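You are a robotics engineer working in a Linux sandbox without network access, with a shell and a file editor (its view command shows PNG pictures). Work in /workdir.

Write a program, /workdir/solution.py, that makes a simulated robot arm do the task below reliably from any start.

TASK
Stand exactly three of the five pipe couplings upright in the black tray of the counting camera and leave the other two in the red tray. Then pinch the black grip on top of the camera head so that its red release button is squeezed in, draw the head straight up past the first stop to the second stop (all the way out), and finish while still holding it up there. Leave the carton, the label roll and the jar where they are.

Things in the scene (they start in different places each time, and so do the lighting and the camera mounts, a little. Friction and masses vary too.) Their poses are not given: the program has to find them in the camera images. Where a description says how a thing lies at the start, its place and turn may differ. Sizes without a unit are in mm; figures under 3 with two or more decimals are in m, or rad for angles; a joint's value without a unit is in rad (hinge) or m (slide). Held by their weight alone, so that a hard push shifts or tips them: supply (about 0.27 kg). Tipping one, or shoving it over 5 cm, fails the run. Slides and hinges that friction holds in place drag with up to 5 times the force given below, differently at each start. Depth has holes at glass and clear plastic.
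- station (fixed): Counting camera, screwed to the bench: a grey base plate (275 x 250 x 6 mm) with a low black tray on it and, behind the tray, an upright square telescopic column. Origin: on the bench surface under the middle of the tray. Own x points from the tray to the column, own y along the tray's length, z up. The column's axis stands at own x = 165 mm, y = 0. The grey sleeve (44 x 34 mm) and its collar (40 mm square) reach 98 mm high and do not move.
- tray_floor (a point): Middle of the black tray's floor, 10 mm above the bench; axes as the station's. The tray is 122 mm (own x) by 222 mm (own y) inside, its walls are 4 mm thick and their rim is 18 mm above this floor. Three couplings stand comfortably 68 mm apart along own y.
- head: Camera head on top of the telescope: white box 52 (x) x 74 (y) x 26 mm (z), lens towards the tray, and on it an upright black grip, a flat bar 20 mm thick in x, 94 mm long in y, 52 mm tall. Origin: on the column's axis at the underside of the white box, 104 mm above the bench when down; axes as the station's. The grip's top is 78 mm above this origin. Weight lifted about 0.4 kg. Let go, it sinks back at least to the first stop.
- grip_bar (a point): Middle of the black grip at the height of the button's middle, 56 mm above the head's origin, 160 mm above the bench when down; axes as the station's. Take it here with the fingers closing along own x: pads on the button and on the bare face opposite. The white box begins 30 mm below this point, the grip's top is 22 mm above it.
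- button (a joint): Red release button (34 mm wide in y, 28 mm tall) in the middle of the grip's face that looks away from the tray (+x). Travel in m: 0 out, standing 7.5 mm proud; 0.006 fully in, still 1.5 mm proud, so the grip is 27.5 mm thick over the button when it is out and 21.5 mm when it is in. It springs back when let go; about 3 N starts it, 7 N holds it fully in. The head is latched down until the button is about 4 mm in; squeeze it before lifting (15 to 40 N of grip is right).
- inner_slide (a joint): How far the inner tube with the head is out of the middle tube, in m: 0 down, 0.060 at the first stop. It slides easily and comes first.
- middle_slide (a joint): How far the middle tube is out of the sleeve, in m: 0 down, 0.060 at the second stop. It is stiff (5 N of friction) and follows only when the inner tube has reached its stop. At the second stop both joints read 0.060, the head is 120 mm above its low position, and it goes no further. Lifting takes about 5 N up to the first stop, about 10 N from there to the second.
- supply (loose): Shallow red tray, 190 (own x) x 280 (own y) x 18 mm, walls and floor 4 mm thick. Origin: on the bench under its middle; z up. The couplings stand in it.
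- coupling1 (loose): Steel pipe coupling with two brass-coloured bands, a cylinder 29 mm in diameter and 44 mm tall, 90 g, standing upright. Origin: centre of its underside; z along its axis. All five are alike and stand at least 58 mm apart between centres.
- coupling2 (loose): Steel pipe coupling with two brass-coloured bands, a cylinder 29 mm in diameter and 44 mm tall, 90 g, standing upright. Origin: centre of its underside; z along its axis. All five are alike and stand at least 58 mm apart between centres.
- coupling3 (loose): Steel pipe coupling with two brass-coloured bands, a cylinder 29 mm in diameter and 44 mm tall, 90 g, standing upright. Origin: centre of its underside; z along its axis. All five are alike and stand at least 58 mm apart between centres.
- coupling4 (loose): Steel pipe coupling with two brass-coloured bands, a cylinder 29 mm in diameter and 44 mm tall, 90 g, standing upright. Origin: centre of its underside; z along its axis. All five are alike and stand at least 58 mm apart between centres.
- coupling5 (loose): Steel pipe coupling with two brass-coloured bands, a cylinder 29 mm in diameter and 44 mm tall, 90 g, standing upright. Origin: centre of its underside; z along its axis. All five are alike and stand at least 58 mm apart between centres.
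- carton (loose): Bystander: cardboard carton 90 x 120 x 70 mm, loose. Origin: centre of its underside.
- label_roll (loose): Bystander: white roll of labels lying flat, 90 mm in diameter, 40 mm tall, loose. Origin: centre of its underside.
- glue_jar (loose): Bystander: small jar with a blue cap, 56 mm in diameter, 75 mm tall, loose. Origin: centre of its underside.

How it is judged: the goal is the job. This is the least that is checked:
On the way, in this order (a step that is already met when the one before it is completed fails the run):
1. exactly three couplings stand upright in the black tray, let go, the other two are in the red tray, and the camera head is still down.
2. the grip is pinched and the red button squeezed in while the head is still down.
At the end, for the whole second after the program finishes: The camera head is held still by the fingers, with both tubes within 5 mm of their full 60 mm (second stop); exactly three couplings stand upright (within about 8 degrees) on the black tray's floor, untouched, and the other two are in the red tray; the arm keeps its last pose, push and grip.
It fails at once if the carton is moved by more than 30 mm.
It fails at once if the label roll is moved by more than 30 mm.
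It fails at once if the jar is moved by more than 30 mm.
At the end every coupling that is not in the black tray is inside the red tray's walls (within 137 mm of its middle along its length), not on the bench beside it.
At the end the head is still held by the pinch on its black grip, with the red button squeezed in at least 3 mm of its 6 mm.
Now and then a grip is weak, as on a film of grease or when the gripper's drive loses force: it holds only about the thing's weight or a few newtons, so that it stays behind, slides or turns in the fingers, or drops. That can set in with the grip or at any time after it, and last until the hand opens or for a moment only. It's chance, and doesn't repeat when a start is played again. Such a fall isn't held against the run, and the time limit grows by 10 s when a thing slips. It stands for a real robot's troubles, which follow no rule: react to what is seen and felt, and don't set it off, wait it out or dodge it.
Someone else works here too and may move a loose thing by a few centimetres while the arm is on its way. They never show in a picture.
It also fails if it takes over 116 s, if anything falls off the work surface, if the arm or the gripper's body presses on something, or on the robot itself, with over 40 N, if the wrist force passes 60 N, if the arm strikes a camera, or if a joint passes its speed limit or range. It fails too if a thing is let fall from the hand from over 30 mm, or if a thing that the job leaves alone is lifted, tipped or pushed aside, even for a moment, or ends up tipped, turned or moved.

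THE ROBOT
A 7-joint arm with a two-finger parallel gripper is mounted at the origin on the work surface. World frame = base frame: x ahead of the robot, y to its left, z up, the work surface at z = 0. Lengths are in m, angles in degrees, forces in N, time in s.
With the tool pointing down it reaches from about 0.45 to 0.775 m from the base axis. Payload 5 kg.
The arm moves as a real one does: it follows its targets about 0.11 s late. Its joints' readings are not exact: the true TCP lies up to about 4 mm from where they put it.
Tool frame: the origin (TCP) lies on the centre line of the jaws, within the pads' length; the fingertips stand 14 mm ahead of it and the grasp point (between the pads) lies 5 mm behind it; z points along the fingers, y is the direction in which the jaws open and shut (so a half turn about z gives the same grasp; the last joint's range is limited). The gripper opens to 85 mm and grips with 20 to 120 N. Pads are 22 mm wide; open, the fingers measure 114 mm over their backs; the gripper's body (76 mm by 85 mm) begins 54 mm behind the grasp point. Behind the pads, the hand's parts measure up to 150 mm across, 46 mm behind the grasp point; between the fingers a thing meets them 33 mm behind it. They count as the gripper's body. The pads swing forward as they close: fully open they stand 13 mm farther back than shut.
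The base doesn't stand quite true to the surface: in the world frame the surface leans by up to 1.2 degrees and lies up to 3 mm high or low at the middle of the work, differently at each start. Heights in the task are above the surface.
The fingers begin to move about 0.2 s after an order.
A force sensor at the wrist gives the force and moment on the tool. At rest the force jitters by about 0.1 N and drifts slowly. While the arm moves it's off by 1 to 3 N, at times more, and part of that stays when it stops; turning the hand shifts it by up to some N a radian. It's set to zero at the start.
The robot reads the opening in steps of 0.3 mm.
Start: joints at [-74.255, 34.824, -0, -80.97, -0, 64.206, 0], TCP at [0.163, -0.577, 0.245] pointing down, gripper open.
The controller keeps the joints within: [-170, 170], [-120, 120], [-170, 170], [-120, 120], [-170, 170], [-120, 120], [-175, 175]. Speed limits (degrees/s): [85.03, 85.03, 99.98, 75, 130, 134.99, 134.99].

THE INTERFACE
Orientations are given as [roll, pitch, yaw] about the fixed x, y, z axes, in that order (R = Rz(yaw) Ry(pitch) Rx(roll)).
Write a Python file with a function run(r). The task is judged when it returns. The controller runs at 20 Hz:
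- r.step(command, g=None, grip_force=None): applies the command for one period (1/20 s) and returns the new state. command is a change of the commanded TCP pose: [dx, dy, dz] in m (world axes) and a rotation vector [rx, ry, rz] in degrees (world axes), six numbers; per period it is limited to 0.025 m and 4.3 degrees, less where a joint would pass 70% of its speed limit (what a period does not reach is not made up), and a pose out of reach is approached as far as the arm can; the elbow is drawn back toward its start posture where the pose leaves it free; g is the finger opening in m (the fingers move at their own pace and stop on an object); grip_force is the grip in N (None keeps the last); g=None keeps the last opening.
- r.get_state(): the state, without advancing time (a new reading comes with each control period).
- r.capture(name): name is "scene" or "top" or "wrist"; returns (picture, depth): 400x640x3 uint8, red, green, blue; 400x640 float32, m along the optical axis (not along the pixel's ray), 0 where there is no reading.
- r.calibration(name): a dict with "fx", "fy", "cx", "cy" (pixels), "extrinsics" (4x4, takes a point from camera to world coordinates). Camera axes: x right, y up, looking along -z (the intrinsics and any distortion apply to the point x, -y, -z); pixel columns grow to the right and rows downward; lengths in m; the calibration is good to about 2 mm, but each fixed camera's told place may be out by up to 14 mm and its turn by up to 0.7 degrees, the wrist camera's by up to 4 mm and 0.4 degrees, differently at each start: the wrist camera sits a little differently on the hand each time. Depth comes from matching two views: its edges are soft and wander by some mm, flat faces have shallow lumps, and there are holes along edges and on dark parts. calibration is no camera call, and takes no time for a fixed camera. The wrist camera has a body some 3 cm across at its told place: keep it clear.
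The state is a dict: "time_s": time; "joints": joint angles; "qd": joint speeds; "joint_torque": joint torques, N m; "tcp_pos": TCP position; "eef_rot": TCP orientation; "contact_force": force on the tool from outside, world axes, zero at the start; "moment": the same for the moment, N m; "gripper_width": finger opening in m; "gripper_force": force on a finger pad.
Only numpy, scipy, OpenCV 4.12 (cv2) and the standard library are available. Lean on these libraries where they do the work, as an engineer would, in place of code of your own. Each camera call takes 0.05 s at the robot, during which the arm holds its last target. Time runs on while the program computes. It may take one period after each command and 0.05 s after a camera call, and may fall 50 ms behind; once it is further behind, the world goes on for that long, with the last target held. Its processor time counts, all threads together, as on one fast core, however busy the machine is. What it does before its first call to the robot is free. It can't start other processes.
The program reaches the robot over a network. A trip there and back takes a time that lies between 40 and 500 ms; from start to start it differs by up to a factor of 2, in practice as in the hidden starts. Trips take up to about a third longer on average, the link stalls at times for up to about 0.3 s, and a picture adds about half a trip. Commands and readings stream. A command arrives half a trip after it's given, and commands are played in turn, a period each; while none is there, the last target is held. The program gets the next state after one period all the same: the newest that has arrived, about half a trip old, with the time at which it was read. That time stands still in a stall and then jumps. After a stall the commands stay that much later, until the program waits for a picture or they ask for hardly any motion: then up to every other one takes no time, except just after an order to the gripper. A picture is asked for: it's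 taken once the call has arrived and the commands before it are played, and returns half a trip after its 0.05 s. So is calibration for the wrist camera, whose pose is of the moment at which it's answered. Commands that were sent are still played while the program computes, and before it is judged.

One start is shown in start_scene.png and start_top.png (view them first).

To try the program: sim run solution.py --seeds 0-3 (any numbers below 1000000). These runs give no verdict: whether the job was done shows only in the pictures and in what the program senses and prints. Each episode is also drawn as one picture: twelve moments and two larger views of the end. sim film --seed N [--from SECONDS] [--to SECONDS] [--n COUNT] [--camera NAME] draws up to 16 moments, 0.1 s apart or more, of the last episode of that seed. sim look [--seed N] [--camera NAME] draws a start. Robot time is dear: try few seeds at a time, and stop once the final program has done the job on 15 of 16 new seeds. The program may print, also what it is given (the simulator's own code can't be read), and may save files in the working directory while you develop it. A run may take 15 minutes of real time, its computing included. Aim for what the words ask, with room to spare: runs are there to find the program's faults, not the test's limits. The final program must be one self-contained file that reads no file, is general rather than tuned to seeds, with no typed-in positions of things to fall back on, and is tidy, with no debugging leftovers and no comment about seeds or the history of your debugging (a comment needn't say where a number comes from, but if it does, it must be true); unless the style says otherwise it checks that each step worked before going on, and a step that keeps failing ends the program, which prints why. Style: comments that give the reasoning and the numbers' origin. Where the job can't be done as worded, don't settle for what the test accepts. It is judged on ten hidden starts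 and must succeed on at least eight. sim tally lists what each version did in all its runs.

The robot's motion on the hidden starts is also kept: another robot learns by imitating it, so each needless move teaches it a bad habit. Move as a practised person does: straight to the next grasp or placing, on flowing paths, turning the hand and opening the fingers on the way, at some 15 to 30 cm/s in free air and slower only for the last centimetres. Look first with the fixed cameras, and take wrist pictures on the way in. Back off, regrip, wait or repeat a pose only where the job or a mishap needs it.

View /workdir/start_scene.png

View /workdir/start_top.png

```bash
cd /workdir; ls -la; sim --help; sim run --help; sim look --help; sim film --help; nproc; python3 -V
```

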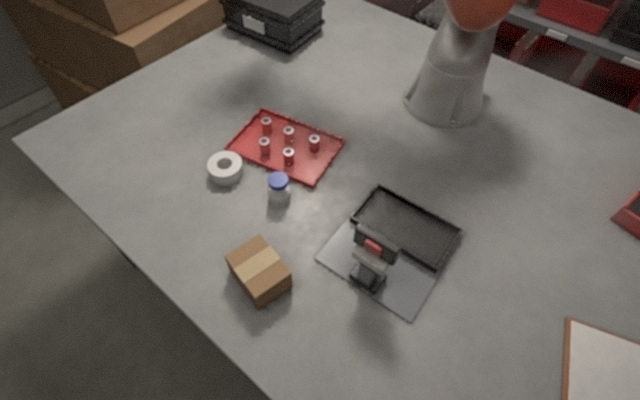

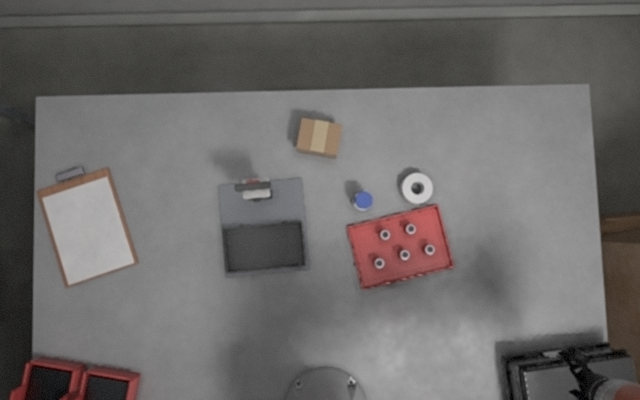

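```text
total 620
drwxr-xr-x  3 agent agent   4096 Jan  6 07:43 .
drwxr-xr-x 23 root  root    4096 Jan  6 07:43 ..
drwxr-xr-x  2 agent agent   4096 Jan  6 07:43 pics
-rw-r--r--  1 agent agent 326588 Jan  1  1970 start_scene.png
-rw-r--r--  1 agent agent 293834 Jan  1  1970 start_top.png
usage: sim [-h] {run,look,film,tally} ...

positional arguments:
  {run,look,film,tally}

options:
  -h, --help            show this help message and exit
usage: sim run [-h] [--seeds SEEDS] [--film] program

positional arguments:
  program

options:
  -h, --help     show this help message and exit
  --seeds SEEDS
  --film
usage: sim look [-h] [--seed SEED] [--camera CAMERA]

options:
  -h, --help       show this help message and exit
  --seed SEED
  --camera CAMERA
usage: sim film [-h] [--seed SEED] [--from START] [--to STOP] [--n N]
                [--camera CAMERA]

options:
  -h, --help       show this help message and exit
  --seed SEED
  --from START
  --to STOP
  --n N
  --camera CAMERA
4
Python 3.13.15
```

```bash
cd /workdir; mkdir -p data; cat > grab.py <<'E'
import numpy as np, pickle, time, os
def run(r):
    d={'s':r.get_state()}
    for n in ['top','scene','wrist']:
        d[n]=r.capture(n); d[n+'_c']=r.calibration(n)
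        print(n, r.get_state()['time_s'])
    d['top2']=r.capture('top')
    k=len(os.listdir('data'))
    pickle.dump(d,open(f'data/g{k}.pkl','wb'))
    np.set_printoptions(precision=4,suppress=True)
    if k==0: print({a:b for a,b in d.items() if a.endswith('_c') or a=='s'})
E
sim run grab.py --seeds 0-0; sim run grab.py --seeds 1-7; ls data pics
```

```text
seed 0: ran (2.85 s)
  peaks (forces smoothed over 0.04 s; joint_speed as a share of its limit): {'wrist_N': 0.04, 'joint_speed': 0.0}
  printed:
    top 0.25
    scene 0.5833
    wrist 1.125
    {'s': {'time_s': 0.0, 'joints': array([-74.2571,  34.8234,   0.0033, -80.9697,  -0.    ,  64.2012,
             0.0032]), 'qd': array([-0.0368, -0.0295, -0.0394, -0.0189,  0.0358,  0.065 ,  0.0053]), 'joint_torque': array([ -0.1646, -57.9904,  -0.4779,  24.0367,  -0.6484,  -0.0221,
             0.0288]), 'tcp_pos': array([ 0.1628, -0.5775,  0.2453]), 'eef_rot': array([-179.9981,   -0.0057,  -74.2576]), 'contact_force': array([0., 0., 0.]), 'moment': array([-0.0014, -0.0009, -0.0021]), 'gripper_force': 0.0, 'gripper_width': 0.08552599999999999}, 'top_c': {'fx': 428.31437742596256, 'fy': 428.31437742596256, 'cx': 319.8805389605961, 'cy': 196.01840082296903, 'extrinsics': array([[-0.013 ,  0.9971, -0.0745,  0.5283],
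           [-0.9999, -0.0137, -0.0087, -0.0043],
           [-0.0097,  0.0744,  0.9972,  1.2989],
           [ 0.    ,  0.    ,  0.    ,  1.    ]])}, 'scene_c': {'fx': 391.2762909903795, 'fy': 391.2762909903795, 'cx': 316.9945256335296, 'cy': 199.13050140786694, 'extrinsics': array([[-0.5892, -0.6616,  0.4638,  0.9997],
           [ 0.8077, -0.4984,  0.3149,  0.2958],
           [ 0.0228,  0.5602,  0.8281,  0.8387],
           [ 0.    ,  0.    ,  0.    ,  1.    ]])}, 'wrist_c': {'fx': 389.70278983317223, 'fy': 389.70278983317223, 'cx': 325.50163897713236, 'cy': 202.04892458886692, 'extrinsics': array([[-0.9623,  0.2602,  0.0796,  0.1915],
           [-0.2721, -0.921 , -0.2786, -0.6447],
           [ 0.0008, -0.2898,  0.9571,  0.3734],
           [ 0.    ,  0.    ,  0.    ,  1.    ]])}}
1 run
seed 1: ran (2.44 s)
  peaks (forces smoothed over 0.04 s; joint_speed as a share of its limit): {'wrist_N': 0.03, 'joint_speed': 0.0}
  printed:
    top 0.1833
    scene 0.4333
    wrist 0.825
seed 2: ran (2.84 s)
  peaks (forces smoothed over 0.04 s; joint_speed as a share of its limit): {'wrist_N': 0.02, 'joint_speed': 0.0}
  printed:
    top 0.2417
    scene 0.5833
    wrist 1.1167
seed 3: ran (2.74 s)
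  peaks (forces smoothed over 0.04 s; joint_speed as a share of its limit): {'wrist_N': 0.03, 'joint_speed': 0.0}
  printed:
    top 0.2333
    scene 0.5417
    wrist 1.0417
seed 4: ran (2.52 s)
  peaks (forces smoothed over 0.04 s; joint_speed as a share of its limit): {'wrist_N': 0.03, 'joint_speed': 0.0}
  printed:
    top 0.1917
    scene 0.4583
    wrist 0.8833
seed 5: ran (3.01 s)
  peaks (forces smoothed over 0.04 s; joint_speed as a share of its limit): {'wrist_N': 0.03, 'joint_speed': 0.0}
  printed:
    top 0.2667
    scene 0.6333
    wrist 1.2333
seed 6: ran (2.71 s)
  peaks (forces smoothed over 0.04 s; joint_speed as a share of its limit): {'wrist_N': 0.03, 'joint_speed': 0.0}
  printed:
    top 0.225
    scene 0.5333
    wrist 1.0167
seed 7: ran (2.91 s)
  peaks (forces smoothed over 0.04 s; joint_speed as a share of its limit): {'wrist_N': 0.05, 'joint_speed': 0.0}
  printed:
    top 0.25
    scene 0.6
    wrist 1.1583
7 run
data:
g0.pkl
g1.pkl
g2.pkl
g3.pkl
g4.pkl
g5.pkl
g6.pkl
g7.pkl

pics:
```

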